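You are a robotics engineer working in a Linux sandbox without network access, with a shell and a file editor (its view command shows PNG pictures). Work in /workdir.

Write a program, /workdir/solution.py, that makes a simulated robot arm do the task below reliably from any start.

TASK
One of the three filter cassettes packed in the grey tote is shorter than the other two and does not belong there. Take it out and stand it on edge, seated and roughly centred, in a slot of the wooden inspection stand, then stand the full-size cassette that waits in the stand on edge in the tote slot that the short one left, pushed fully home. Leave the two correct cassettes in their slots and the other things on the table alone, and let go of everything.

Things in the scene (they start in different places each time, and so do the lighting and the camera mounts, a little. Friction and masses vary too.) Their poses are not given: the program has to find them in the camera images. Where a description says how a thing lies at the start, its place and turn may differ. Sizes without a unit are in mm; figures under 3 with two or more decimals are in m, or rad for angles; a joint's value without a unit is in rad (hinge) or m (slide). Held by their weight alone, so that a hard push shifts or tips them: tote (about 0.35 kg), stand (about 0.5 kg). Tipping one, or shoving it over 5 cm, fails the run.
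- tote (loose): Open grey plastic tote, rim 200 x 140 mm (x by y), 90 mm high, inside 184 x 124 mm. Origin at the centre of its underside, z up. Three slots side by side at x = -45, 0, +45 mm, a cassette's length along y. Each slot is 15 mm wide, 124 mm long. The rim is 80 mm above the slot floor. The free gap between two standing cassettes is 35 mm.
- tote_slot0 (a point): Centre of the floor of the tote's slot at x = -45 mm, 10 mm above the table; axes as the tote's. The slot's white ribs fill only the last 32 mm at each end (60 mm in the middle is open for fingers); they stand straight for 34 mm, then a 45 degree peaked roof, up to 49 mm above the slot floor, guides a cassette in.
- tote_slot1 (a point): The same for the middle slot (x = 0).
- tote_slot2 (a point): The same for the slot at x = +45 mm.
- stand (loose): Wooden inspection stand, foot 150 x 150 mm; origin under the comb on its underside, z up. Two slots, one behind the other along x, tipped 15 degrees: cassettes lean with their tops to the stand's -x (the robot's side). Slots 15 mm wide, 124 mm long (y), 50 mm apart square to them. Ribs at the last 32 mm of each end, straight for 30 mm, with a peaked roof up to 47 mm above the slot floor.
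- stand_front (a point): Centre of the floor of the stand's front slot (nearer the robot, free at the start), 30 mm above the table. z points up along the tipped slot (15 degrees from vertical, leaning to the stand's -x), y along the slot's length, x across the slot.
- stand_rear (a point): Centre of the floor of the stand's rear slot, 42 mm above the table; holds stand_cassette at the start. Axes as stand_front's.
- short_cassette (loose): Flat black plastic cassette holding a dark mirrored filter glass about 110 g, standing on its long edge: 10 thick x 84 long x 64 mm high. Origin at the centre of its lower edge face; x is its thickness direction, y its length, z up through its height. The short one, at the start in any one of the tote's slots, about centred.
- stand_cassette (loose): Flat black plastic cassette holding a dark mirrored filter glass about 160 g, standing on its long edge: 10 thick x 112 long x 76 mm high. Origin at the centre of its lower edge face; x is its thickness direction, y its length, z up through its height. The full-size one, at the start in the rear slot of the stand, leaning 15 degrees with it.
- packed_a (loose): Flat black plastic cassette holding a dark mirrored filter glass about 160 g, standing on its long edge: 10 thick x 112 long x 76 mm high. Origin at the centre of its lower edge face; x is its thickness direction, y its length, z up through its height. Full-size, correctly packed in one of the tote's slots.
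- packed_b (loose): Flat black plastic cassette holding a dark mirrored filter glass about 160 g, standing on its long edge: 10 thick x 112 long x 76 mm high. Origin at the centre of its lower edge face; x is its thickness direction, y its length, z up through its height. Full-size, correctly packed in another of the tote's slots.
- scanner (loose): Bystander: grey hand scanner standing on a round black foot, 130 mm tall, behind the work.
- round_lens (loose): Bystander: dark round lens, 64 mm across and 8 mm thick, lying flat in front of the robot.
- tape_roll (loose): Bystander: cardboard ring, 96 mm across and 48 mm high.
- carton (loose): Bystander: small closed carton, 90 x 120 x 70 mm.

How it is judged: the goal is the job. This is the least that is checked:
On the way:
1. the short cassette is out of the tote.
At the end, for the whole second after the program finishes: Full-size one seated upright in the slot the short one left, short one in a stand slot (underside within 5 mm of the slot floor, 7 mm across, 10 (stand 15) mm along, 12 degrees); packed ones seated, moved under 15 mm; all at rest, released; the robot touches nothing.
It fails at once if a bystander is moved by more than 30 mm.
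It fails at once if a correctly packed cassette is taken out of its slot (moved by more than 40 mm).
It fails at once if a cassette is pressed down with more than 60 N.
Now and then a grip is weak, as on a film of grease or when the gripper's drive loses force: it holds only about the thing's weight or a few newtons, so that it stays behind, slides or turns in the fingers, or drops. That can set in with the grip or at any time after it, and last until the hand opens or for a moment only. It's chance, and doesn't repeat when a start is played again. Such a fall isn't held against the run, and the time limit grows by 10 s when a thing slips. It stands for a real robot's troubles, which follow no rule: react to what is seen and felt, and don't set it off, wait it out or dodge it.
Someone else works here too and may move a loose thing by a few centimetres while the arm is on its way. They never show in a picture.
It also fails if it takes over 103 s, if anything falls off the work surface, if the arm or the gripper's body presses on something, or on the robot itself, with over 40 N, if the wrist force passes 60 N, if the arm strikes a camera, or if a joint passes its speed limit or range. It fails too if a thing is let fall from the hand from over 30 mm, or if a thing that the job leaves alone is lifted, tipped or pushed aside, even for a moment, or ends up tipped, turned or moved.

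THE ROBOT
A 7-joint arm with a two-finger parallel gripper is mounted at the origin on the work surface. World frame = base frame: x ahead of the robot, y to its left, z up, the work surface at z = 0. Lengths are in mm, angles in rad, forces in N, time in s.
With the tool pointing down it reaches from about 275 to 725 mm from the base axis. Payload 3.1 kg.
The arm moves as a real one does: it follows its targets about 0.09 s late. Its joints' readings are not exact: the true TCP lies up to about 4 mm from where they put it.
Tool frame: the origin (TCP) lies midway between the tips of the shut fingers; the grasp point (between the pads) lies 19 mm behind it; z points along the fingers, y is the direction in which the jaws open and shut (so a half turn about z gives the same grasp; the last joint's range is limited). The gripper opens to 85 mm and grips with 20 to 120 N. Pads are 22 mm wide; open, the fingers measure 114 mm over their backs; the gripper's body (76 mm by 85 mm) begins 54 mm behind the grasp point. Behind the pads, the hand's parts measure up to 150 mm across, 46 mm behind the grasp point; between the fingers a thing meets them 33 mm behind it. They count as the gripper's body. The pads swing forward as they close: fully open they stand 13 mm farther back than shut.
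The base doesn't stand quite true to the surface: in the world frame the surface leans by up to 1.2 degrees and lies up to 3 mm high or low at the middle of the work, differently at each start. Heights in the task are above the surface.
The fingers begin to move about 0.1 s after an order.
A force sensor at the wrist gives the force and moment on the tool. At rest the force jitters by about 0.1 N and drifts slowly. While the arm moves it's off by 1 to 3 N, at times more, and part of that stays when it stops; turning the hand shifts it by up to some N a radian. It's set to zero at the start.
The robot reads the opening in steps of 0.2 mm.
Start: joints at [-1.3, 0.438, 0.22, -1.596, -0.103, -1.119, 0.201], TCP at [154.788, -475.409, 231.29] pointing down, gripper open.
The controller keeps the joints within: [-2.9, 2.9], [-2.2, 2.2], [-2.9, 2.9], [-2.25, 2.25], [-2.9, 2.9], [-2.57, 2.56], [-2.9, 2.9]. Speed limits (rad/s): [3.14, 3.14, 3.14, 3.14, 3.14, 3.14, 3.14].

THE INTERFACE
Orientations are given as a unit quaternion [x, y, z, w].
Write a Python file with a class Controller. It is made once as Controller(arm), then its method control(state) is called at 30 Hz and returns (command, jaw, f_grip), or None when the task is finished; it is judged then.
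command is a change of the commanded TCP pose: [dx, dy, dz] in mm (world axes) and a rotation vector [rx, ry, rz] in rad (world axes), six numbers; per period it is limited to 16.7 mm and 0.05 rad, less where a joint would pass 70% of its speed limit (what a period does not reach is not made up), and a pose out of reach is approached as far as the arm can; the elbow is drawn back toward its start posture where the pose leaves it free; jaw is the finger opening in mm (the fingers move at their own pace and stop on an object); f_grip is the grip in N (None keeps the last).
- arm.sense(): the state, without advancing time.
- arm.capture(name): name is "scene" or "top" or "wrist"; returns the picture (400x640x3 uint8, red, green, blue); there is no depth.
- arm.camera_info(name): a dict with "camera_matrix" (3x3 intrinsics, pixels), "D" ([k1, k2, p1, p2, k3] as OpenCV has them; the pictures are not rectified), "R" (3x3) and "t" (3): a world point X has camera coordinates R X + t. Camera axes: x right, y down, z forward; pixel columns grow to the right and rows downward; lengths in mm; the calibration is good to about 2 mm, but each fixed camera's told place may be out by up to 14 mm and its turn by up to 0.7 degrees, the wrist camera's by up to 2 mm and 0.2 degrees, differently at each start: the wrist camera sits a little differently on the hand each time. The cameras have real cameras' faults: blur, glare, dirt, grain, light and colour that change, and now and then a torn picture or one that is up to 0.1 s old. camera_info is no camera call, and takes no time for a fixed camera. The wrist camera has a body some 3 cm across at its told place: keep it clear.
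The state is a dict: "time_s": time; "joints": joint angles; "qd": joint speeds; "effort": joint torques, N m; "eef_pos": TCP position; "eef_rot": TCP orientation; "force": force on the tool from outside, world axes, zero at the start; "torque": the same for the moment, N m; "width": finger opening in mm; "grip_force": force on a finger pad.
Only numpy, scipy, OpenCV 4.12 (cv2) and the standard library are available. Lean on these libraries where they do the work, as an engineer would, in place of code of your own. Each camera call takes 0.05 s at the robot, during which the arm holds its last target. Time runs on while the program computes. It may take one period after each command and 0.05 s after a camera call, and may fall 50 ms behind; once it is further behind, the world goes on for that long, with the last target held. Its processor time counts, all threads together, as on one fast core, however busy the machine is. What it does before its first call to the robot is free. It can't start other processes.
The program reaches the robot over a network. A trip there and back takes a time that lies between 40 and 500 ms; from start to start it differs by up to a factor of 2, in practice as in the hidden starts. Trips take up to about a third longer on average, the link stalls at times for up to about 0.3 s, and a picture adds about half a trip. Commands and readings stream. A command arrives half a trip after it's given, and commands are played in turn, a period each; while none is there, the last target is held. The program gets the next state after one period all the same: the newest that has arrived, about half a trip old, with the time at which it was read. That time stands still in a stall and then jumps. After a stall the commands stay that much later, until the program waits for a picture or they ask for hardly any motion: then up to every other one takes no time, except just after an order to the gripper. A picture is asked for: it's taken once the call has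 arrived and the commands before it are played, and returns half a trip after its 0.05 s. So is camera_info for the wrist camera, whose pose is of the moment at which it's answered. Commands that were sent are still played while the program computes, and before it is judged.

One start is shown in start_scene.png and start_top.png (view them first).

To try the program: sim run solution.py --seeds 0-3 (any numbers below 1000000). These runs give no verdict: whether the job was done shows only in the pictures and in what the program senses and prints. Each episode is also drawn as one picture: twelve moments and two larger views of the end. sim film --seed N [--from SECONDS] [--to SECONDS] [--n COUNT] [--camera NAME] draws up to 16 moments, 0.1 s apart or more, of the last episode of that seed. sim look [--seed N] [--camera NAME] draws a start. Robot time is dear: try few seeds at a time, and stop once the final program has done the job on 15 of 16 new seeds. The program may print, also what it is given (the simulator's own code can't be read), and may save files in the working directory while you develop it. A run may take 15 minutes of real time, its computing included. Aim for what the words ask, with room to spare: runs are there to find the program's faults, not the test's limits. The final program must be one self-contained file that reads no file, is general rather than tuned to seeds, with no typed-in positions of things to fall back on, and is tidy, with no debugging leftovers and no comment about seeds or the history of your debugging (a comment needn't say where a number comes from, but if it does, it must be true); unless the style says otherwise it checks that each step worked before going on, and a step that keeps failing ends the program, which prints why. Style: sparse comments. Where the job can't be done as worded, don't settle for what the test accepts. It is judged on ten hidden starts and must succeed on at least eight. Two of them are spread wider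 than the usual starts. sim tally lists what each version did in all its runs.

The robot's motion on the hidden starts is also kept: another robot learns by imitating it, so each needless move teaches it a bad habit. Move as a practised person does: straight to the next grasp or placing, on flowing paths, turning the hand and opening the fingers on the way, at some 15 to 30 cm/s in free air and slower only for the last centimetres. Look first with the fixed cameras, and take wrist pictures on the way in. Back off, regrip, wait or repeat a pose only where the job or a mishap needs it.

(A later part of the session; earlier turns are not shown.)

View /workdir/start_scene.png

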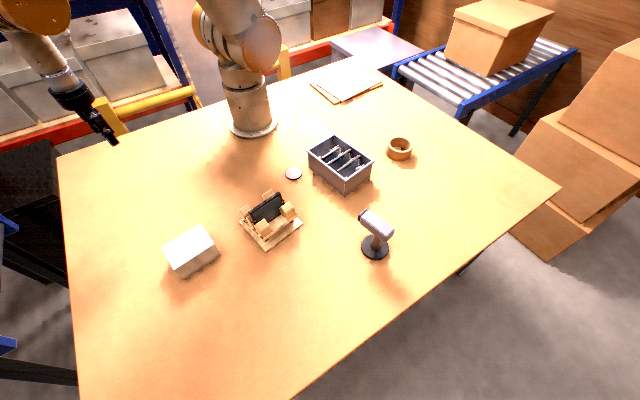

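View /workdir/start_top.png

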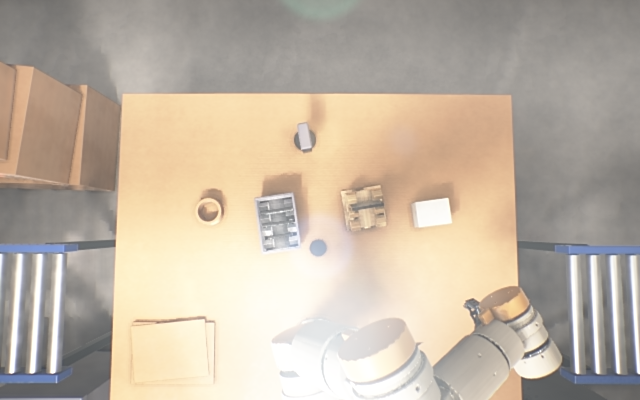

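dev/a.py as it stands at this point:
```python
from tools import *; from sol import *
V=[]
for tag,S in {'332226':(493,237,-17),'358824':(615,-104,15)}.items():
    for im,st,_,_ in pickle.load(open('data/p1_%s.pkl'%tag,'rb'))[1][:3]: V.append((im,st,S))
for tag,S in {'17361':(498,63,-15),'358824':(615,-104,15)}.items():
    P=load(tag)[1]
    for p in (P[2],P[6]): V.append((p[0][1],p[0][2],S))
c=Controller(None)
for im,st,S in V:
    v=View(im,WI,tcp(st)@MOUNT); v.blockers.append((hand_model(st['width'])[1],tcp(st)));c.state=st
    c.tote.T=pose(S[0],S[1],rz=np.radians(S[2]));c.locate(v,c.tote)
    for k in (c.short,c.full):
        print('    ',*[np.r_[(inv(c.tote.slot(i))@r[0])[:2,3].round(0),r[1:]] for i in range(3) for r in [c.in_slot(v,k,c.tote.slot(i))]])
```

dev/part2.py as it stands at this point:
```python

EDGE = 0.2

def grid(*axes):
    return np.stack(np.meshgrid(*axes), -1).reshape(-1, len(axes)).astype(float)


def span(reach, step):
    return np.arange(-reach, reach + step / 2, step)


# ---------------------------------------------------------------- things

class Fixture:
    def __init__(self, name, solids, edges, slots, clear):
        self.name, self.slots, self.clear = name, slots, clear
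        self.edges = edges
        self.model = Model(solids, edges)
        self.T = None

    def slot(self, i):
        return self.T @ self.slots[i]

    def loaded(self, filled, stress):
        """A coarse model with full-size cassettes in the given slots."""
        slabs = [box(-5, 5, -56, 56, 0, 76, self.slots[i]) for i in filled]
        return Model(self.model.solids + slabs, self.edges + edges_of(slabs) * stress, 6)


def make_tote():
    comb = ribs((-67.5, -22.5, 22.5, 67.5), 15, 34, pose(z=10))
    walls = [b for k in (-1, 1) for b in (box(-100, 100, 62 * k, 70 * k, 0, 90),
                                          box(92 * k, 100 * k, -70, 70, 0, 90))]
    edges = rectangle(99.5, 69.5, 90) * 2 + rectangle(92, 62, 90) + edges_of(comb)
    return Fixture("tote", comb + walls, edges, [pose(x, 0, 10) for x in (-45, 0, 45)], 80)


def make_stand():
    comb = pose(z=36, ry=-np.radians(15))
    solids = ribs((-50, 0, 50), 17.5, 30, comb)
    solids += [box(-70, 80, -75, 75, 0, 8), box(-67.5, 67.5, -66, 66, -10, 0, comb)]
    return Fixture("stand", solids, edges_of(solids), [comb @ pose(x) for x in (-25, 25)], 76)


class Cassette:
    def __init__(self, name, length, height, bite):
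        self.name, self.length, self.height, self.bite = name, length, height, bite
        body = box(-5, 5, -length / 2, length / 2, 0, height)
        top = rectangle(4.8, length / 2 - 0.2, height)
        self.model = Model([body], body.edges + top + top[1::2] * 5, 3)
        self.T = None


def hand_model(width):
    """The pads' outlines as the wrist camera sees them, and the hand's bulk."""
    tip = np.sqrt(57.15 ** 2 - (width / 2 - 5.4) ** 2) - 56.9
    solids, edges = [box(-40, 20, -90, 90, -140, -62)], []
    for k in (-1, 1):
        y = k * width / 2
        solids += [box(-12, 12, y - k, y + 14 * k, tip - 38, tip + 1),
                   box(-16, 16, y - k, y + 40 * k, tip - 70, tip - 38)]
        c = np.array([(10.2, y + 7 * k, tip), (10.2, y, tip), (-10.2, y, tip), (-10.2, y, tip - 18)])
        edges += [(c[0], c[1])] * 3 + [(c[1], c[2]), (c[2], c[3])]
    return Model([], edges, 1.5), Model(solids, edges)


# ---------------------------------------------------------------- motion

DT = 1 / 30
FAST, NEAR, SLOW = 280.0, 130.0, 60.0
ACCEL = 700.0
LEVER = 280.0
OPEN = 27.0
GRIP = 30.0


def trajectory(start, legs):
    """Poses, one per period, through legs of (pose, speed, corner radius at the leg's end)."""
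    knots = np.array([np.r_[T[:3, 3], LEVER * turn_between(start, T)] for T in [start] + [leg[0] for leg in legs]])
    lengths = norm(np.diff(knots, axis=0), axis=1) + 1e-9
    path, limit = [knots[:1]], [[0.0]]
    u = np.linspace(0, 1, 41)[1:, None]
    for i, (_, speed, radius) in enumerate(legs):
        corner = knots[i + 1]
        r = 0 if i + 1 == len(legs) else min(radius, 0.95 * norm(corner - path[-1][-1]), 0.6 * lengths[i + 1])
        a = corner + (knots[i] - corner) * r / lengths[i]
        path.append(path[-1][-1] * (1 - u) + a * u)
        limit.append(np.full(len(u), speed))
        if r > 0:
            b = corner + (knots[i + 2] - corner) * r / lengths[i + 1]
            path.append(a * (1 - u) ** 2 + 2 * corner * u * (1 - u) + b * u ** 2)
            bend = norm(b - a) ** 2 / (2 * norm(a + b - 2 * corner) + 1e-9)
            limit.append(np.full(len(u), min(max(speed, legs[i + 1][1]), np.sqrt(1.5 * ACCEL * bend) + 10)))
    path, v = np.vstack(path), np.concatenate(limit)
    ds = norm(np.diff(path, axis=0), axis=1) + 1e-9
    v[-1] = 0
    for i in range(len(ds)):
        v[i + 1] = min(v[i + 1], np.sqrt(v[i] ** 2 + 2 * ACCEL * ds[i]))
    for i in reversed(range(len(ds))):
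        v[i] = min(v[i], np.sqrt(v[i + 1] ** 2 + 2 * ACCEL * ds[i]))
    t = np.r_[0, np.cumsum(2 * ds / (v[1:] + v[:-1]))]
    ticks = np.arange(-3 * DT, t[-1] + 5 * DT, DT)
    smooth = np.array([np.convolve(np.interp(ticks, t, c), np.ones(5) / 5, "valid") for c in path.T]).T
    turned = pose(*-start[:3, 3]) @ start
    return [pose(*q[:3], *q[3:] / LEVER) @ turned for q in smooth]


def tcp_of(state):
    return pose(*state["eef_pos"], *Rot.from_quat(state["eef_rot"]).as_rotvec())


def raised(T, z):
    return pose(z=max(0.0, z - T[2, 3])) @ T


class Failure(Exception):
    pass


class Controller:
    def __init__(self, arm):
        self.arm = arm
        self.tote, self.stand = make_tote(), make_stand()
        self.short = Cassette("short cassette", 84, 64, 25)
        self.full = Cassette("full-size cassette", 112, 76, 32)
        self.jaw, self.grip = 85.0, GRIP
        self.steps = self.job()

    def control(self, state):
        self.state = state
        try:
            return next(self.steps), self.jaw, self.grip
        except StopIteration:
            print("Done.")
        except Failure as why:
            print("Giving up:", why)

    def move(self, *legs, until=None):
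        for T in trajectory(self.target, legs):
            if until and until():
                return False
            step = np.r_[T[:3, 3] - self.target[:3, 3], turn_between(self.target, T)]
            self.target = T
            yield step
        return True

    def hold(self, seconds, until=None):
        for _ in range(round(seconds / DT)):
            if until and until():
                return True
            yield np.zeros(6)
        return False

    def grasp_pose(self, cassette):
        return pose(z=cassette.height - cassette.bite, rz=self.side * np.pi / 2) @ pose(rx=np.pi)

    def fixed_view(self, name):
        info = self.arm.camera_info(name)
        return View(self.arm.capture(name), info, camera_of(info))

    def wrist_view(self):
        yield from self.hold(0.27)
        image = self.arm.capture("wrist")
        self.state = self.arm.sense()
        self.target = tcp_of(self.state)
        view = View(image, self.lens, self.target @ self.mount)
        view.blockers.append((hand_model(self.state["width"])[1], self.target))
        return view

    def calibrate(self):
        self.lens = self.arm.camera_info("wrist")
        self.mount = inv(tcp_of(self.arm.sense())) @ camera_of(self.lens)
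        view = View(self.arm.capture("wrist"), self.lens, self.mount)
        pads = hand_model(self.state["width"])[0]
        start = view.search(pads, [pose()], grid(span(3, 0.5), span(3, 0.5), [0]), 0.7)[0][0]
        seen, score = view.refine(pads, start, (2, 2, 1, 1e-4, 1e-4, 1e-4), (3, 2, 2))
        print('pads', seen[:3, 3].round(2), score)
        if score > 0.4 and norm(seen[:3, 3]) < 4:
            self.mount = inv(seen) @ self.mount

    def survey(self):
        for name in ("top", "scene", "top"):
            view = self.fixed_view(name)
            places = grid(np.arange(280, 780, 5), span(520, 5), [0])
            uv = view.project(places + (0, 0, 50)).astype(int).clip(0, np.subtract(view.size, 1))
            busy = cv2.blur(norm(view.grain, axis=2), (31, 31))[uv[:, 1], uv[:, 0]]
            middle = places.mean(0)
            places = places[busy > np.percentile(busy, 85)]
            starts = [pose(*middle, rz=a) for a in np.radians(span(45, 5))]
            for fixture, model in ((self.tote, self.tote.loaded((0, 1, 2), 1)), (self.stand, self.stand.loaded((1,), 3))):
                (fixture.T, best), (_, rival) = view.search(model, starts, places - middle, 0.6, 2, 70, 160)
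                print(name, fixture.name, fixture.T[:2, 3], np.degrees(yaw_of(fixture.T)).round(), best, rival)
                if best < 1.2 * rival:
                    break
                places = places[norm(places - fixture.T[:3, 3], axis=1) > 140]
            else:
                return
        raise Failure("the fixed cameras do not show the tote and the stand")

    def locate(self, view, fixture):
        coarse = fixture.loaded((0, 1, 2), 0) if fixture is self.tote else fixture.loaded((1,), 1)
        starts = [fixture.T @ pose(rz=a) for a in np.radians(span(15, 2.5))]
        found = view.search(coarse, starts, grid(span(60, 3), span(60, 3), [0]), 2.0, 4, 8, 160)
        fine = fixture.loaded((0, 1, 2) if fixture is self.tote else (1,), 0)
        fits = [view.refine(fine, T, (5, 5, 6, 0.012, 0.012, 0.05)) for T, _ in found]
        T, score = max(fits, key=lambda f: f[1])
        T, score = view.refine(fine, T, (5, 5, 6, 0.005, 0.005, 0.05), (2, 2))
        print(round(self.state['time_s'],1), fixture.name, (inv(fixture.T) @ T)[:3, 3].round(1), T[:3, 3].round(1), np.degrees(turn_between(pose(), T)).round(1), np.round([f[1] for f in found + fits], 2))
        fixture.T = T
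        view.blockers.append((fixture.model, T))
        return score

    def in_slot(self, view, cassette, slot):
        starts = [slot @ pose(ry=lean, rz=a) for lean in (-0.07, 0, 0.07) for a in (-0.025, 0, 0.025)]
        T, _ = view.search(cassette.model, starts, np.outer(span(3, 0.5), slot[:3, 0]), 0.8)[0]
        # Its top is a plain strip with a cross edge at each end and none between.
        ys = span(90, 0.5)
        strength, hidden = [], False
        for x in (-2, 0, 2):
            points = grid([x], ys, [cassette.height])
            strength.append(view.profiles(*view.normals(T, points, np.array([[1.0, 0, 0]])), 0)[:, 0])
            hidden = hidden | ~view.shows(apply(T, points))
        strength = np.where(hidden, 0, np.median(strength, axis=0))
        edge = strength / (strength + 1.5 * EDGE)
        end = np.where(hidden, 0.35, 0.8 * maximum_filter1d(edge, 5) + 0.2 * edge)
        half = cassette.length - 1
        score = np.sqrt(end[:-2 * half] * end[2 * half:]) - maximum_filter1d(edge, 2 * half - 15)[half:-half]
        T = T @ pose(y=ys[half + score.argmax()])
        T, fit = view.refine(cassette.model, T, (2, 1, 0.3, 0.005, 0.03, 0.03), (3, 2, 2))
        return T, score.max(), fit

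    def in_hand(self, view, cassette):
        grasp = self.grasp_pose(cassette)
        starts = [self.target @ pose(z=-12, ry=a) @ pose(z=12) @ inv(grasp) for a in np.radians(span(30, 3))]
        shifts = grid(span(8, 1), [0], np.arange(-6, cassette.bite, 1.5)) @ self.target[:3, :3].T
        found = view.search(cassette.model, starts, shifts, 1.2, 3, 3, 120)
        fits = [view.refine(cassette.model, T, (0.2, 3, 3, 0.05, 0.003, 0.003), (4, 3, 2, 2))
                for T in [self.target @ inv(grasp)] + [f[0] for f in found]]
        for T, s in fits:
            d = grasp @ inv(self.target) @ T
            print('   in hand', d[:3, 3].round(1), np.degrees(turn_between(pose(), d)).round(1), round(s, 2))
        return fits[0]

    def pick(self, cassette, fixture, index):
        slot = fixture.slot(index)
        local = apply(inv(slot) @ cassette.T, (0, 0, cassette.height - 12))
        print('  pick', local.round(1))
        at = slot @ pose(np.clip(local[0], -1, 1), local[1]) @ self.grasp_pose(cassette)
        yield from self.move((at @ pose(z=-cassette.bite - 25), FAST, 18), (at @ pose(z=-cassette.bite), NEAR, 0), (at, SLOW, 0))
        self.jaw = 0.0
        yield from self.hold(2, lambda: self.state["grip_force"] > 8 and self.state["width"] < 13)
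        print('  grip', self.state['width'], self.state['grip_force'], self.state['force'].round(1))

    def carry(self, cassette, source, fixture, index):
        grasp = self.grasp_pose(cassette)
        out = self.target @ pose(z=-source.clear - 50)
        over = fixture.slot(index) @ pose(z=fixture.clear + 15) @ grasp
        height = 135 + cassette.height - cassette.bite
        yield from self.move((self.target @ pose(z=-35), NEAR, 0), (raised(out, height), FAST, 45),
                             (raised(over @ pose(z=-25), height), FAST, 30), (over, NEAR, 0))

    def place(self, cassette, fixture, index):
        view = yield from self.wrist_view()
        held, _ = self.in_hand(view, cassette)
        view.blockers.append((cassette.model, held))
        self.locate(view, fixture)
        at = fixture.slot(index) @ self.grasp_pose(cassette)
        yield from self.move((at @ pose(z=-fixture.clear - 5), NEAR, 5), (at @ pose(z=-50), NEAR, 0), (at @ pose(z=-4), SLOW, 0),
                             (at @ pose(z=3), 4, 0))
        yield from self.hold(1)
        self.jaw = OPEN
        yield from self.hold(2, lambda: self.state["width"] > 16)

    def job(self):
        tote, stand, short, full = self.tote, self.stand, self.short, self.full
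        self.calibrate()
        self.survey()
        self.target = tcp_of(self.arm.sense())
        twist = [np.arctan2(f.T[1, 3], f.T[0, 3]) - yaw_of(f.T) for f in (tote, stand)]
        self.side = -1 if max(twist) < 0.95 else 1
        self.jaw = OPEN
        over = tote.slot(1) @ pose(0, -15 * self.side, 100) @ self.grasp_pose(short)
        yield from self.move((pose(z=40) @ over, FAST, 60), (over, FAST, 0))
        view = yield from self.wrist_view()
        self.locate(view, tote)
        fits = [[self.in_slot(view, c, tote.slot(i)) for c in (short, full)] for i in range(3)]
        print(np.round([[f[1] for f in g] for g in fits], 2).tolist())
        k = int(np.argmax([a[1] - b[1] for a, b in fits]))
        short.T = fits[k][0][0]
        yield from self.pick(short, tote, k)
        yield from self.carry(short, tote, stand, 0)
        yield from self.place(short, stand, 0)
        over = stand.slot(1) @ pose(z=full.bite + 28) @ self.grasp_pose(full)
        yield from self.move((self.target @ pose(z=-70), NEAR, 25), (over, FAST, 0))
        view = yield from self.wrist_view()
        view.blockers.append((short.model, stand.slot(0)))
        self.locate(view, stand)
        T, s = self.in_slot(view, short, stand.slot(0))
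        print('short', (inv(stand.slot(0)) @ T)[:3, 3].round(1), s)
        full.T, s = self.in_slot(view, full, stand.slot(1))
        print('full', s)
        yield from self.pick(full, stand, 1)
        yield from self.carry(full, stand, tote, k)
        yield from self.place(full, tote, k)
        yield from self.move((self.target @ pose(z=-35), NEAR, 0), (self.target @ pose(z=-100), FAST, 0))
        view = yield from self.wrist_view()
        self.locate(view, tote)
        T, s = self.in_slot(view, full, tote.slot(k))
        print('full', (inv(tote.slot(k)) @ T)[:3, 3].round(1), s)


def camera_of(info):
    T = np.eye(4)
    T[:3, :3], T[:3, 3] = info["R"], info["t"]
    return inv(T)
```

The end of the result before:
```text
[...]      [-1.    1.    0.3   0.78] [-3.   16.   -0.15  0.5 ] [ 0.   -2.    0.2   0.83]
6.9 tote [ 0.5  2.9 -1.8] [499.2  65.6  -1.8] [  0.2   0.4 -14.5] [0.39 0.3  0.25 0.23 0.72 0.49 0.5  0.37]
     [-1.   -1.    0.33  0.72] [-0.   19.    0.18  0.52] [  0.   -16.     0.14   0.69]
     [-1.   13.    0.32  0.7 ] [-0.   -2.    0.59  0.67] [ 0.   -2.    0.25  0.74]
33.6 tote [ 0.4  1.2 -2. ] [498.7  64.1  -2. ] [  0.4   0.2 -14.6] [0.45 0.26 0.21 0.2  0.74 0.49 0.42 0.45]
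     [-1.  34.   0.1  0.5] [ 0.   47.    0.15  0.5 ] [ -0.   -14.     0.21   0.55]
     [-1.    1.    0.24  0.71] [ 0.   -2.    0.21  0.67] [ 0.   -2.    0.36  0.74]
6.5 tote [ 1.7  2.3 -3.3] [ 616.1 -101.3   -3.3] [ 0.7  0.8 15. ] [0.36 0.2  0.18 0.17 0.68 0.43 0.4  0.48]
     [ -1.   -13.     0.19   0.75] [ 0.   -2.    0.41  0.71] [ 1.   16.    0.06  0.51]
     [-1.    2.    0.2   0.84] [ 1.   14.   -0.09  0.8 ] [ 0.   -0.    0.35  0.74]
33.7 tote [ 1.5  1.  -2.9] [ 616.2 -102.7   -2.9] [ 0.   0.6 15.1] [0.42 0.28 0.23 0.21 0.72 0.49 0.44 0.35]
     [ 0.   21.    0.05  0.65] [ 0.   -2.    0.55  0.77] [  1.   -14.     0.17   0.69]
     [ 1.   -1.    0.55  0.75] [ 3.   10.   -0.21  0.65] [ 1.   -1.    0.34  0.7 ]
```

```bash
cd /workdir; python3 - <<'E'
s=open('dev/a.py').read()
s=s[:s.index("    for k in (c.short")].replace("c=Controller","I=[];c=Controller")
s+='''    G=grid(-span(66,.3),span(80,.3),[82]);uv=v.project(apply(c.tote.T,G)).astype('f4').reshape(len(span(80,.3)),-1,2)
    im=cv2.remap(v.image,uv,None,cv2.INTER_CUBIC)[...,::-1];I.append((255*(im/np.percentile(im,98)).clip(0,1)**.8).astype('u1'))
sheet(I,4)
'''
open('dev/b.py','w').write(s)
E
python3 dev/b.py >/dev/null
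```

View /workdir/pics/a.png

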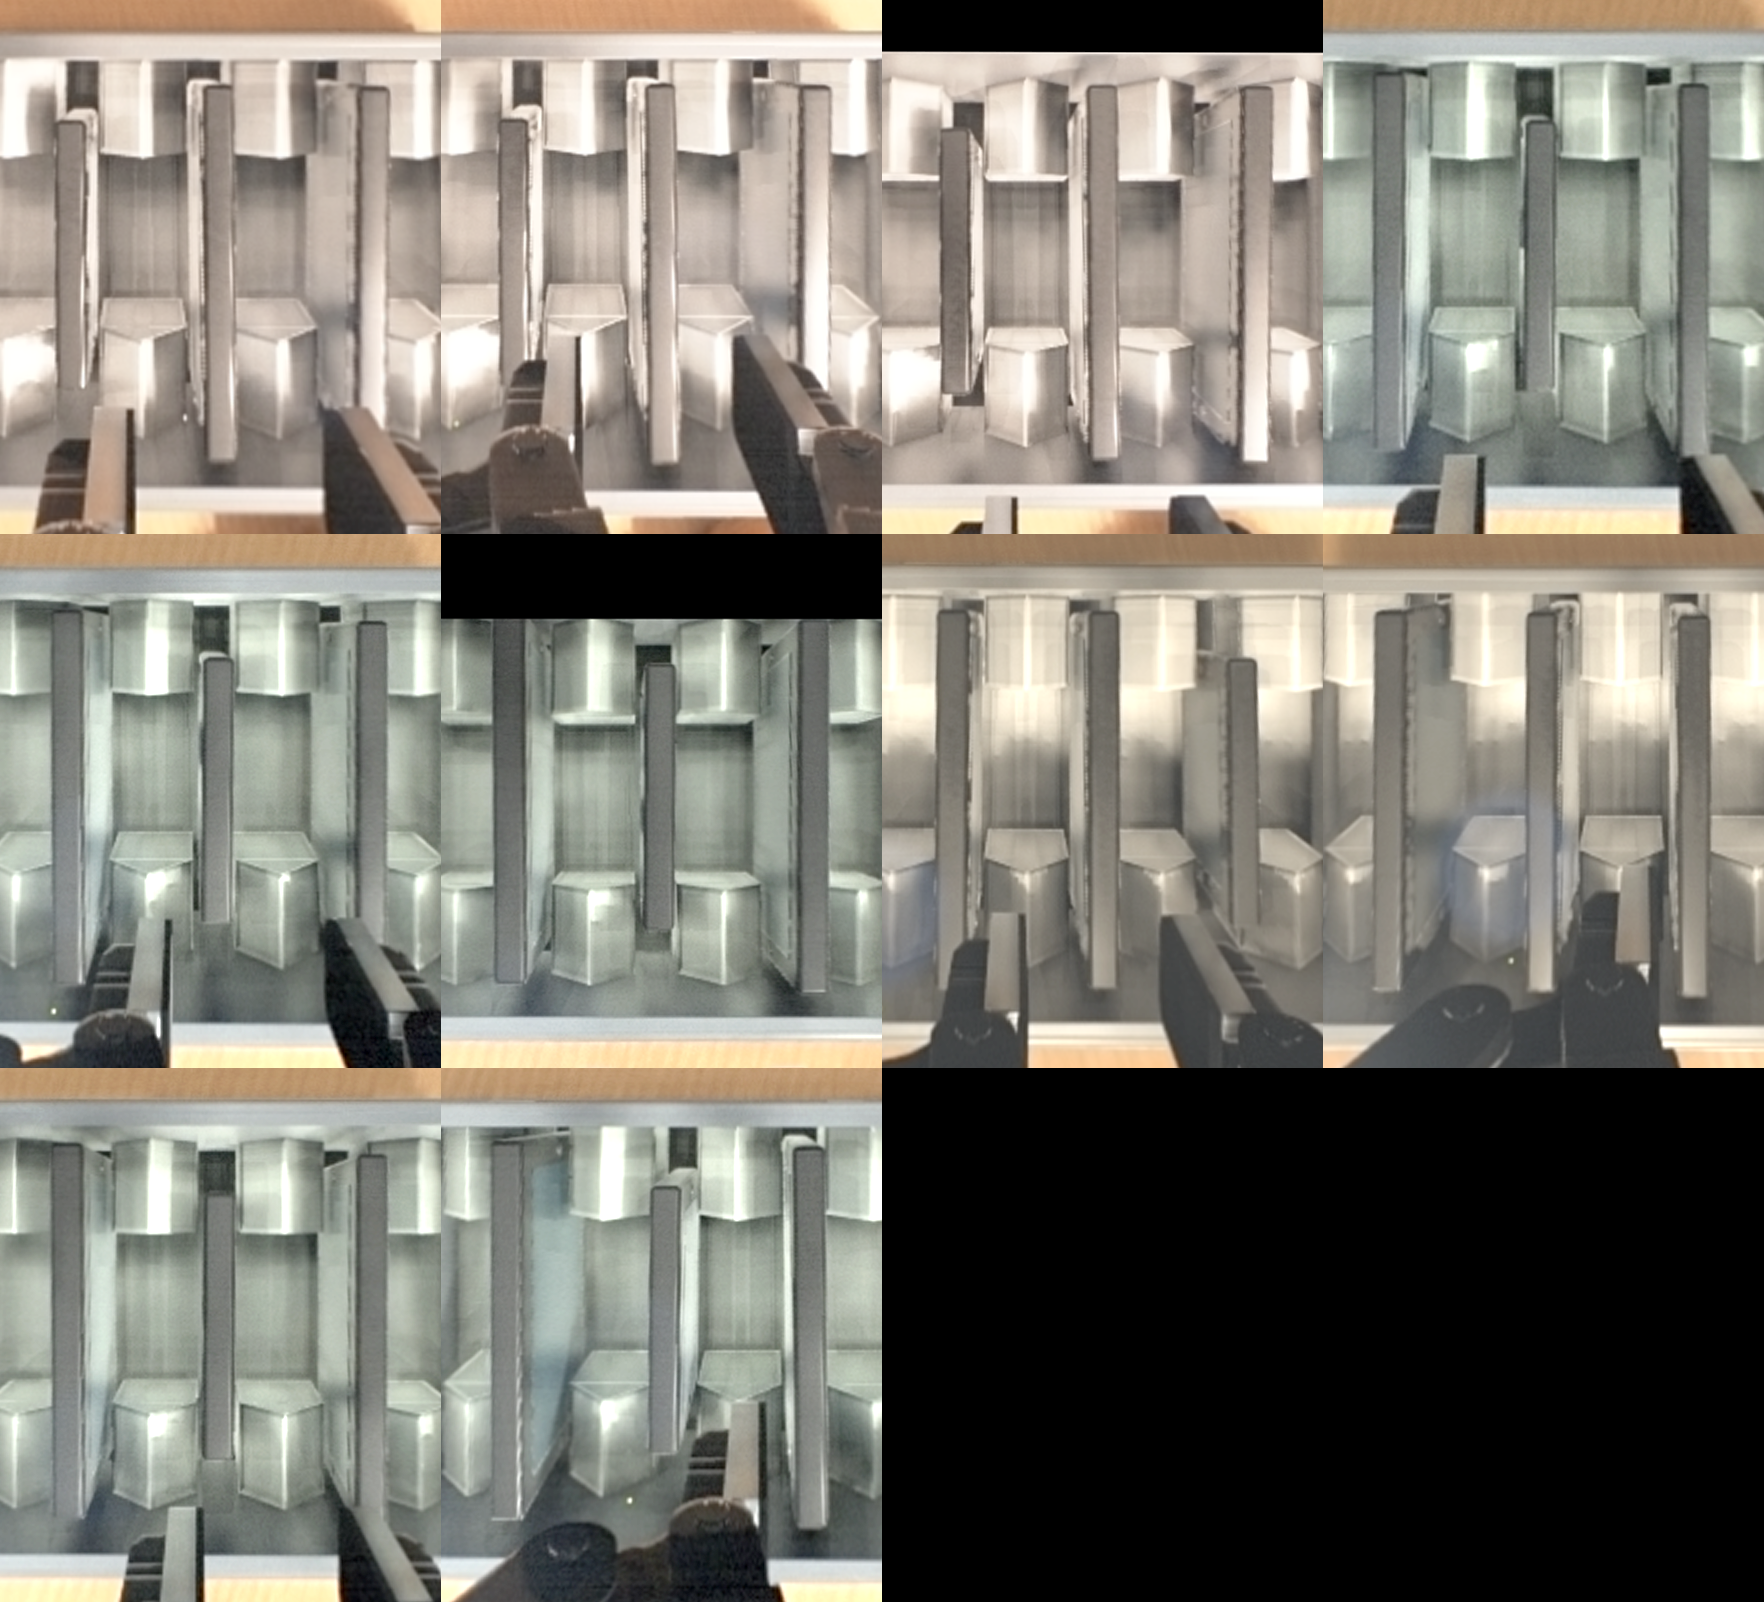

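```bash
cd /workdir; python3 - <<'E'
s=open('dev/part2.py').read()
s=s[:s.index("class Failure")]
s=s.replace("GRIP = 30.0","GRIP = 25.0\nEASED = 9.85")
s=s.replace('''        self.T = None

    def slot''','''        self.T = None
        self.holds = [None] * len(slots)

    def slot''')
i=s.index("    def loaded"); j=s.index("\n\ndef make_tote")
s=s[:i]+'''    def loaded(self, stress):
        """A model with its cassettes in, their edges counted stress times."""
        slabs = [c.body(slot) for c, slot in zip(self.holds, self.slots) if c]
        return Model(self.model.solids + slabs, self.edges + edges_of(slabs) * stress)
'''+s[j:]
s=s.replace("        body = box(-5, 5, -length / 2, length / 2, 0, height)\n        top = rectangle(4.8, length / 2 - 0.2, height)","        body = self.body(pose())\n        top = rectangle(4.8, length / 2 - 0.2, height - 0.2)")
s=s.replace('''* 5, 3)
        self.T = None
''','''* 5, 3)
        self.T = None

    def body(self, T):
        return box(-4.8, 4.8, 0.2 - self.length / 2, self.length / 2 - 0.2, 0.2, self.height - 0.2, T)
''')
s+='''def camera_of(info):
    T = np.eye(4)
    T[:3, :3], T[:3, 3] = info["R"], info["t"]
    return inv(T)


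'''
open('dev/part2.py','w').write(s)
E
cat > dev/part3.py <<'E'
class Failure(Exception):
    pass


class Lost(Exception):
    pass


class Controller:
    def __init__(self, arm):
        self.arm = arm
        self.tote, self.stand = make_tote(), make_stand()
        self.short = Cassette("short cassette", 84, 64, 25)
        self.full = Cassette("full-size cassette", 112, 76, 32)
        self.tote.holds, self.stand.holds = [self.full] * 3, [None, self.full]
        self.jaw = 85.0
        self.steps = self.job()

    def control(self, state):
        self.state = state
        try:
            return next(self.steps), self.jaw, GRIP
        except StopIteration:
            print("Done.")
        except Failure as why:
            print("Giving up:", why)

    def send(self, T):
        self.step = np.r_[T[:3, 3] - self.target[:3, 3], turn_between(self.target, T)]
        self.target = T
        return self.step

    def move(self, *legs, until=None):
        for T in trajectory(self.target, legs):
            if until and until():
                step, n = self.step, int(norm(self.step[:3]) / 1.5)
                for k in range(n, 0, -1):
                    d = step * k / (n + 1)
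                    yield self.send(pose(*self.target[:3, 3] + d[:3], *d[3:]) @ pose(*-self.target[:3, 3]) @ self.target)
                return True
            yield self.send(T)
        return False

    def hold(self, seconds, until=None):
        for _ in range(round(seconds / DT)):
            if until and until():
                return True
            yield self.send(self.target)
        return False

    def empty(self):
        return self.state["width"] < 6

    def grasp_pose(self, cassette):
        return pose(z=cassette.height - cassette.bite, rz=self.side * np.pi / 2) @ pose(rx=np.pi)

    def fixed_view(self, name):
        info = self.arm.camera_info(name)
        return View(self.arm.capture(name), info, camera_of(info))

    def wrist_view(self):
        yield from self.hold(0.27)
        image = self.arm.capture("wrist")
        self.state = self.arm.sense()
        self.target = tcp_of(self.state)
        view = View(image, self.lens, self.target @ self.mount)
        view.blockers.append((hand_model(self.state["width"])[1], self.target))
        return view

    def calibrate(self):
        self.lens = self.arm.camera_info("wrist")
        self.mount = inv(tcp_of(self.arm.sense())) @ camera_of(self.lens)
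        view = View(self.arm.capture("wrist"), self.lens, self.mount)
        pads = hand_model(self.state["width"])[0]
        start = view.search(pads, [pose()], grid(span(4, 0.5), span(4, 0.5), [0]), 0.7)[0][0]
        seen, score = view.refine(pads, start, (2, 2, 1, 1e-4, 1e-4, 1e-4), (3, 2, 2))
        print('pads', seen[:3, 3].round(2), round(score, 2)) #D
        if score > 0.5:
            self.mount = inv(seen) @ self.mount

    def survey(self):
        for name in ("top", "scene", "top"):
            view = self.fixed_view(name)
            places = grid(np.arange(280, 780, 5), span(520, 5), [0])
            uv = view.project(places + (0, 0, 50)).astype(int).clip(0, np.subtract(view.size, 1))
            busy = cv2.blur(norm(view.grain, axis=2), (31, 31))[uv[:, 1], uv[:, 0]]
            middle = places.mean(0)
            places = places[busy > np.percentile(busy, 85)]
            starts = [pose(*middle, rz=a) for a in np.radians(span(45, 5))]
            for fixture, stress in ((self.tote, 1), (self.stand, 3)):
                (fixture.T, best), (_, rival) = view.search(fixture.loaded(stress), starts, places - middle, 0.6, 2, 70)
                print(name, fixture.name, fixture.T[:2, 3], np.degrees(yaw_of(fixture.T)).round(), round(best, 2), round(rival, 2)) #D
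                if best < 1.2 * rival:
                    break
                places = places[norm(places - fixture.T[:3, 3], axis=1) > 140]
            else:
                return
        raise Failure("the fixed cameras do not show the tote and the stand")

    def locate(self, view, fixture):
        starts = [fixture.T @ pose(rz=a) for a in np.radians(span(15, 2.5))]
        found = view.search(fixture.loaded(1), starts, grid(span(66, 3), span(66, 3), [0]), 2.0, 3, 8)
        model = fixture.loaded(0)
        fits = [view.refine(model, T, (5, 5, 6, 0.004, 0.004, 0.05)) for T, _ in found]
        T, score = max(fits, key=lambda f: f[1])
        T, score = view.refine(model, T, (5, 5, 6, 0.002, 0.002, 0.05), (3, 2, 2))
        print(round(self.state['time_s'],1), fixture.name, (inv(fixture.T) @ T)[:3, 3].round(1), T[:3, 3].round(1), np.degrees(turn_between(pose(), T)).round(1), np.round([f[1] for f in found + fits], 2)) #D
        if score < 0.42:
            return False
        fixture.T = T
        view.blockers.append((fixture.model, T))
        return True

    def in_slot(self, view, cassette, slot, play):
        starts = [slot @ pose(ry=lean, rz=a) for lean in (-0.07, 0, 0.07) for a in (-0.025, 0, 0.025)]
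        T, _ = view.search(cassette.model, starts, np.outer(span(3, 0.5), slot[:3, 0]), 0.8)[0]
        # Its top is a plain strip with a cross edge at each end, clearest at the camera's end.
        ys = self.side * span(cassette.length / 2 + play, 0.5)
        strength, hidden = [], False
        for x in (-2, 0, 2):
            points = grid([x], ys, [cassette.height])
            strength.append(view.profiles(*view.normals(T, points, np.array([[1.0, 0, 0]])), 0)[:, 0])
            hidden = hidden | ~view.shows(apply(T, points))
        strength = np.where(hidden, 0, np.median(strength, axis=0))
        edge = strength / (strength + 1.5 * EDGE)
        end = np.where(hidden, 0.25, 0.8 * maximum_filter1d(edge, 5) + 0.2 * edge)
        half = cassette.length - 1
        score = 0.3 * end[:-2 * half] + 0.7 * end[2 * half:] - maximum_filter1d(edge, 2 * half - 15)[half:-half]
        T = T @ pose(y=ys[half + score.argmax()])
        T, fit = view.refine(cassette.model, T, (2, 1, 0.3, 0.005, 0.03, 0.03), (3, 2, 2))
        print('    slot', cassette.name[:5], apply(inv(slot) @ T, (0, 0, cassette.height)).round(1), round(score.max(), 2), round(fit, 2)) #D
        return T, score.max(), fit

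    def in_hand(self, view, cassette):
        grasp = self.grasp_pose(cassette)
        starts = [self.target @ pose(z=-12, ry=a) @ pose(z=12) @ inv(grasp) for a in np.radians(span(30, 3))]
        shifts = grid(span(8, 1), [0], np.arange(-6, cassette.bite, 1.5)) @ self.target[:3, :3].T
        found = view.search(cassette.model, starts, shifts, 1.2, 3, 3, 120)
        fits = [view.refine(cassette.model, T, (0.2, 3, 3, 0.05, 0.003, 0.003), (4, 3, 2, 2)) for T, _ in found]
        kept = view.refine(cassette.model, self.target @ inv(grasp), (0.2, 2, 0.3, 0.005, 0.003, 0.003), (4, 3, 2, 2))
        best = max(fits, key=lambda f: f[1])
        for T, s in (kept, best): #D
            d = grasp @ inv(self.target) @ T #D
            print('    in hand', d[:3, 3].round(1), np.degrees(turn_between(pose(), d)).round(1), round(s, 2)) #D
        return best if best[1] > kept[1] + 0.12 else kept

    def look_at(self, fixture):
        for _ in range(3):
            view = yield from self.wrist_view()
            if self.locate(view, fixture):
                return view
        raise Failure(f"the wrist camera does not show the {fixture.name}")

    def pick(self, cassette, fixture, index):
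        slot = fixture.slot(index)
        local = apply(inv(slot) @ cassette.T, (0, 0, cassette.height - 12))
        at = slot @ pose(np.clip(local[0], -1, 1), local[1]) @ self.grasp_pose(cassette)
        yield from self.move((at @ pose(z=-cassette.bite - 25), FAST, 18), (at @ pose(z=-cassette.bite), NEAR, 0), (at, SLOW, 0))
        self.jaw = 0.0
        yield from self.hold(2, lambda: self.empty() or self.state["grip_force"] > 8 and self.state["width"] < 13)
        print('  grip', self.state['width'], self.state['grip_force'], self.state['force'].round(1)) #D
        fixture.holds[index] = None

    def carry(self, cassette, source, fixture, index):
        grasp = self.grasp_pose(cassette)
        out = self.target @ pose(z=-source.clear - 50)
        over = fixture.slot(index) @ pose(0, -10 * self.side * (fixture is self.stand), fixture.clear + 22) @ grasp
        height = 135 + cassette.height - cassette.bite
        if (yield from self.move((self.target @ pose(z=-35), NEAR, 0), (raised(out, height), FAST, 45),
                             (raised(over @ pose(z=-25), height), FAST, 30), (over, NEAR, 0), until=self.empty)):
            raise Lost

    def place(self, cassette, fixture, index):
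        view = yield from self.wrist_view()
        if self.empty():
            raise Lost
        held, _ = self.in_hand(view, cassette)
        view.blockers.append((cassette.model, held))
        self.locate(view, fixture)
        grasp = inv(held) @ self.target
        slot = fixture.slot(index)
        free = self.state["force"]

        def above(z):
            return slot @ pose(z=z) @ grasp

        def push():
            return (self.state["force"] - free) @ slot[:3, 2]

        yield from self.move((above(fixture.clear + 5), NEAR, 8), (above(50), NEAR, 0), (above(4), SLOW, 0), until=lambda: push() > 12)
        self.jaw = EASED
        yield from self.hold(1.2, lambda: self.state["grip_force"] < 15)
        free = self.state["force"]
        seated = lambda: push() > 3 or self.state["grip_force"] < 1
        hit = yield from self.move((above(-8), 6, 0), until=seated)
        print('  seat', hit, (inv(slot) @ tcp_of(self.state) @ inv(grasp))[:3, 3].round(1), (inv(slot) @ self.target @ inv(grasp))[:3, 3].round(1), round(self.state['grip_force'], 1), self.state['force'].round(1)) #D
        self.jaw = OPEN
        yield from self.hold(2, lambda: self.state["width"] > 14)
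        fixture.holds[index] = cassette

    def job(self):
        try:
            yield from self.job2()
        except Lost:
            lost = tcp_of(self.state)
            print('LOST', self.state['time_s'], lost[:3, 3])
            self.jaw = 85.0
            yield from self.move((pose(*lost[:2, 3], 190) @ self.grasp_pose(self.short), FAST, 0))
            yield from self.wrist_view()
            self.fixed_view('scene')

    def job2(self):
        tote, stand, short, full = self.tote, self.stand, self.short, self.full
        self.calibrate()
        self.survey()
        self.target = tcp_of(self.arm.sense())
        twist = [np.arctan2(f.T[1, 3], f.T[0, 3]) - yaw_of(f.T) for f in (tote, stand)]
        self.side = -1 if max(twist) < 0.95 else 1
        self.jaw = OPEN
        over = tote.slot(1) @ pose(0, -12 * self.side, 105) @ self.grasp_pose(short)
        yield from self.move((pose(z=40) @ over, FAST, 60), (over, FAST, 0))
        rough = tote.T
        view = yield from self.look_at(tote)
        error = (tote.T - rough)[:3, 3]
        error[:2] *= norm(error[:2]) < 25
        stand.T = pose(*stand.T[:3, 3] + error, *np.cross((0, 0, 1), tote.T[:3, 2])) @ pose(rz=yaw_of(stand.T))
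        fits = [[self.in_slot(view, c, tote.slot(i), 7) for c in (short, full)] for i in range(3)]
        k = int(np.argmax([a[1] - b[1] for a, b in fits]))
        print('  SHORT', k, np.round([a[1] - b[1] for a, b in fits], 2))
        short.T = fits[k][0][0]
        yield from self.pick(short, tote, k)
        yield from self.carry(short, tote, stand, 0)
        yield from self.place(short, stand, 0)
        over = stand.slot(1) @ pose(0, -10 * self.side, full.bite + 45) @ self.grasp_pose(full)
        yield from self.move((self.target @ pose(z=-80), NEAR, 25), (over, FAST, 0))
        view = yield from self.look_at(stand)
        self.in_slot(view, short, stand.slot(0), 15)
        full.T = self.in_slot(view, full, stand.slot(1), 15)[0]
        yield from self.pick(full, stand, 1)
        yield from self.carry(full, stand, tote, k)
        yield from self.place(full, tote, k)
        yield from self.move((self.target @ pose(z=-35), NEAR, 0), (self.target @ pose(z=-100), FAST, 0))
        view = yield from self.look_at(tote)
        self.in_slot(view, full, tote.slot(k), 7)
E
cat > dev/mk.sh <<'E'
cd /workdir; cat dev/part1.py dev/part2.py dev/part3.py > dev/sol.py; cat dev/sol.py dev/logger.py > dev/try.py
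E
sh dev/mk.sh; sim run dev/try.py --seeds 2-5
```

```text
seed 2: ran (35.86 s, 1.3 s of it while the program computed)
  peaks (forces smoothed over 0.04 s; joint_speed as a share of its limit): {'wrist_N': 39.39, 'joint_speed': 0.31}
  printed:
    TAG 17361
    pads [-2.56 -0.49 -0.49] 0.88
    top tote [505.  60.] -15.0 0.39 0.22
    top stand [ 530. -250.] -15.0 0.37 0.17
    7.0 tote [-7.2  1.4 -2.2] [498.4  63.2  -2.2] [  0.2   0.1 -14.5] [0.39 0.27 0.22 0.74 0.4  0.46]
        slot short [ 0.2 -0.6 64. ] 0.39 0.75
        slot full- [ 3.9 -6.5 75.8] -0.23 0.75
        slot short [-0.2  2.  64. ] -0.06 0.53
        slot full- [ 0.4 -1.2 75.9] 0.59 0.77
        slot short [ 0.4  6.9 64. ] -0.11 0.54
        slot full- [-0.4 -1.5 76. ] 0.38 0.82
      SHORT 0 [ 0.62 -0.64 -0.49]
      grip 9.435 29.40688669681549 [-0.2 -0.7 -0.7]
        in hand [ 0.1 -0.1 -0. ] [0.1 0.  0.1] 0.85
        in hand [0.  1.6 0.5] [2.6 0.  0. ] 0.83
    13.1 stand [-0.7 -4.5 -4.9] [ 521.6 -251.    -7.2] [  0.4  -0.1 -15.7] [0.27 0.18 0.16 0.61 0.3  0.28]
      seat True [-0.3 -0.9 -0.2] [-0.  -0.  -5.3] 7.6 [-2.4  1.2  5.8]
    20.6 stand [1.9 1.4 0.2] [ 523.8 -250.2   -6.9] [  0.1  -0.  -15.9] [0.31 0.23 0.16 0.59 0.35 0.37]
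        slot short [-2.8 -2.7 64. ] 0.41 0.69
        slot full- [-2.1 -0.7 76. ] 0.57 0.76
      grip 9.62 31.154515743255615 [-0.5 -0.4 -1.5]
        in hand [ 0.  -0.5 -0. ] [-0.   0.1  0. ] 0.52
        in hand [0.  3.4 1.3] [2.7 0.1 0. ] 0.62
    26.8 tote [-0.1 -2.1  0. ] [497.8  61.2  -2.2] [  0.3   0.2 -14.5] [0.37 0.22 0.21 0.72 0.49 0.39]
      seat True [ 0.4  0.3 -0.2] [ 0.   0.  -4.9] 8.8 [-1.1  0.3  2.7]
    34.1 tote [-0.4  0.5 -0.4] [497.5  61.8  -2.6] [  0.4   0.2 -14.6] [0.46 0.28 0.27 0.74 0.49 0.45]
        slot full- [ 0.5  1.3 75.9] 0.59 0.67
    Done.
seed 3: ran (34.92 s, 1.19 s of it while the program computed)
  peaks (forces smoothed over 0.04 s; joint_speed as a share of its limit): {'wrist_N': 25.0, 'joint_speed': 0.38}
  printed:
    TAG 525279
    pads [-1.09 -0.77 -1.49] 0.89
    top tote [ 460. -100.] 5.0 0.46 0.24
    top stand [455. 230.] -10.0 0.37 0.2
    6.1 tote [ 1.2 11.3 -8. ] [460.2 -88.6  -8. ] [ 0.1 -0.1  2.4] [0.31 0.24 0.23 0.59 0.25 0.34]
        slot short [-3.4 -5.1 64. ] 0.05 0.54
        slot full- [-0.1 -1.4 76. ] 0.39 0.8
        slot short [-0.4 -5.7 63.9] -0.13 0.66
        slot full- [ 3.  -0.2 76. ] 0.33 0.53
        slot short [-0.1  0.6 64. ] 0.43 0.7
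        slot full- [-4.5  7.7 75.9] -0.11 0.66
      SHORT 2 [-0.34 -0.46  0.54]
      grip 9.435 29.640874564647675 [-0.4 -0.  -1.8]
        in hand [ 0.  -0.4  0. ] [ 0.1 -0.   0.1] 0.72
        in hand [0.  0.5 0.9] [-0.2 -0.  -0. ] 0.88
    12.4 stand [ 3.5 -5.4  1.7] [457.7 235.5  -6.2] [  0.3  -0.4 -12.1] [0.36 0.26 0.22 0.77 0.39 0.29]
      seat True [-1.2 -0.9 -1.1] [-0.   0.  -4.9] 7.6 [-2.   0.2  2.2]
    19.8 stand [1.4 1.4 0.1] [459.3 236.6  -6.1] [  0.4  -0.7 -12.2] [0.34 0.22 0.21 0.75 0.31 0.45]
        slot short [-3.  -2.2 64. ] 0.31 0.77
        slot full- [-2.8 -1.5 75.9] 0.57 0.78
      grip 9.62 32.40797460079193 [-0.4 -0.5 -0.8]
        in hand [-0.   1.1  0. ] [0.2 0.  0. ] 0.73
        in hand [0.  1.3 1. ] [-0.4  0.1  0. ] 0.87
    25.9 tote [-2.  -0.2 -0.5] [458.2 -88.9  -8.5] [ 0.2 -0.2  2.4] [0.42 0.3  0.24 0.7  0.5  0.49]
      seat True [ 1.6 -0.3  2.2] [ 0.  -0.  -5.3] 9.6 [-0.1  1.5  6.2]
    33.1 tote [1.5 0.2 1.4] [459.7 -88.7  -7.1] [ 0.4 -0.3  2.4] [0.46 0.31 0.27 0.7  0.46 0.45]
        slot full- [ 0.   0.5 76. ] 0.5 0.78
    Done.
seed 4: ran (36.84 s, 1.33 s of it while the program computed)
  peaks (forces smoothed over 0.04 s; joint_speed as a share of its limit): {'wrist_N': 29.94, 'joint_speed': 0.34}
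  printed:
    TAG 183057
    pads [-0.5  -0.8   0.39] 0.93
    top tote [615. 250.] -15.0 0.39 0.26
    top stand [590. -95.] -10.0 0.43 0.17
    7.7 tote [ 7.6  1.2 -3.7] [622.7 249.2  -3.7] [ -0.3   0.3 -14.7] [0.29 0.27 0.2  0.7  0.4  0.33]
        slot short [-1.5 -3.5 64. ] -0.03 0.6
        slot full- [ 1.1  2.8 76. ] 0.4 0.87
        slot short [ 1.4  5.  64. ] 0.01 0.61
        slot full- [ 1.1  0.5 76. ] 0.56 0.69
        slot short [ 0.9 -2.6 64. ] 0.76 0.89
        slot full- [-1.4  8.7 76. ] -0.33 0.76
      SHORT 2 [-0.43 -0.55  1.09]
      grip 9.435 28.54591727256775 [-0.3  1.1 -0.6]
        in hand [ 0.1  0.1 -0. ] [0.1 0.  0.1] 0.4
        in hand [ -0.    2.  -15.8] [ 0.3 -0.  -0. ] 0.92
    14.1 stand [ 1.9 -2.8  2.1] [599.1 -98.8  -1.6] [ -0.1   0.6 -11.4] [0.28 0.23 0.18 0.73 0.42 0.34]
      seat True [ 1.1  0.7 -0.8] [-0.  -0.  -5.7] 5.6 [-3.   2.1  7.8]
    21.5 stand [ 1.6 -1.2  0.6] [ 600.5 -100.4   -1. ] [  0.    0.7 -11.6] [0.3  0.19 0.18 0.69 0.44 0.31]
        slot short [-4.7  1.9 63.8] 0.47 0.63
        slot full- [-2.1 -4.8 76. ] 0.67 0.79
      grip 9.62 32.22113907337189 [-0.6  0.6 -1.1]
        in hand [ 0.1  0.  -0. ] [0. 0. 0.] 0.54
        in hand [-0.   4.7 -1.4] [ 1.2 -0.1  0. ] 0.82
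    27.6 tote [ 0.3 -1.1  0.8] [622.7 248.1  -2.8] [ -0.4   0.3 -14.6] [0.39 0.23 0.21 0.76 0.44 0.62]
      seat True [ 0.5  0.  -1.1] [-0.   0.  -5.9] 9.1 [-0.6 -0.   2.5]
    35.1 tote [ 0.8 -0.3  1.2] [623.4 247.6  -1.6] [ -0.5   0.4 -14.6] [0.35 0.23 0.23 0.76 0.5  0.61]
        slot full- [ 1.7 -0.2 75.8] 0.48 0.72
    Done.
seed 5: ran (13.11 s, 0.46 s of it while the program computed)
  peaks (forces smoothed over 0.04 s; joint_speed as a share of its limit): {'wrist_N': 4.04, 'joint_speed': 0.28}
  printed:
    TAG 336833
    pads [ 0.34 -0.29  0.01] 0.92
    top tote [ 490. -295.] -10.0 0.38 0.23
    top stand [540.  70.] -15.0 0.28 0.18
    5.4 tote [-4.7  1.8 -1.2] [ 485.7 -292.4   -1.2] [-0.3  0.  -7.9] [0.29 0.26 0.22 0.53 0.32 0.42]
        slot short [ 5.  -1.  63.8] 0.39 0.75
        slot full- [ 8.3 -6.5 75.8] -0.2 0.78
        slot short [ 2.9  1.3 63.9] -0.06 0.61
        slot full- [ 3.9  0.1 75.9] 0.51 0.54
        slot short [ 3.2 -7.4 64. ] -0.03 0.56
        slot full- [ 1.8 -0.5 76. ] 0.46 0.81
      SHORT 0 [ 0.59 -0.58 -0.48]
      grip 9.25 29.393928945064545 [ 0.1 -0.2 -0.8]
    LOST 8.975 [ 442.37376142 -284.69448817   89.77913578]
    Done.
seed 2 drawn, picture: /workdir/pics/film_11_2.png
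seed 3 drawn, picture: /workdir/pics/film_11_3.png
seed 4 drawn, picture: /workdir/pics/film_11_4.png
seed 5 drawn, picture: /workdir/pics/film_11_5.png
4 run
```

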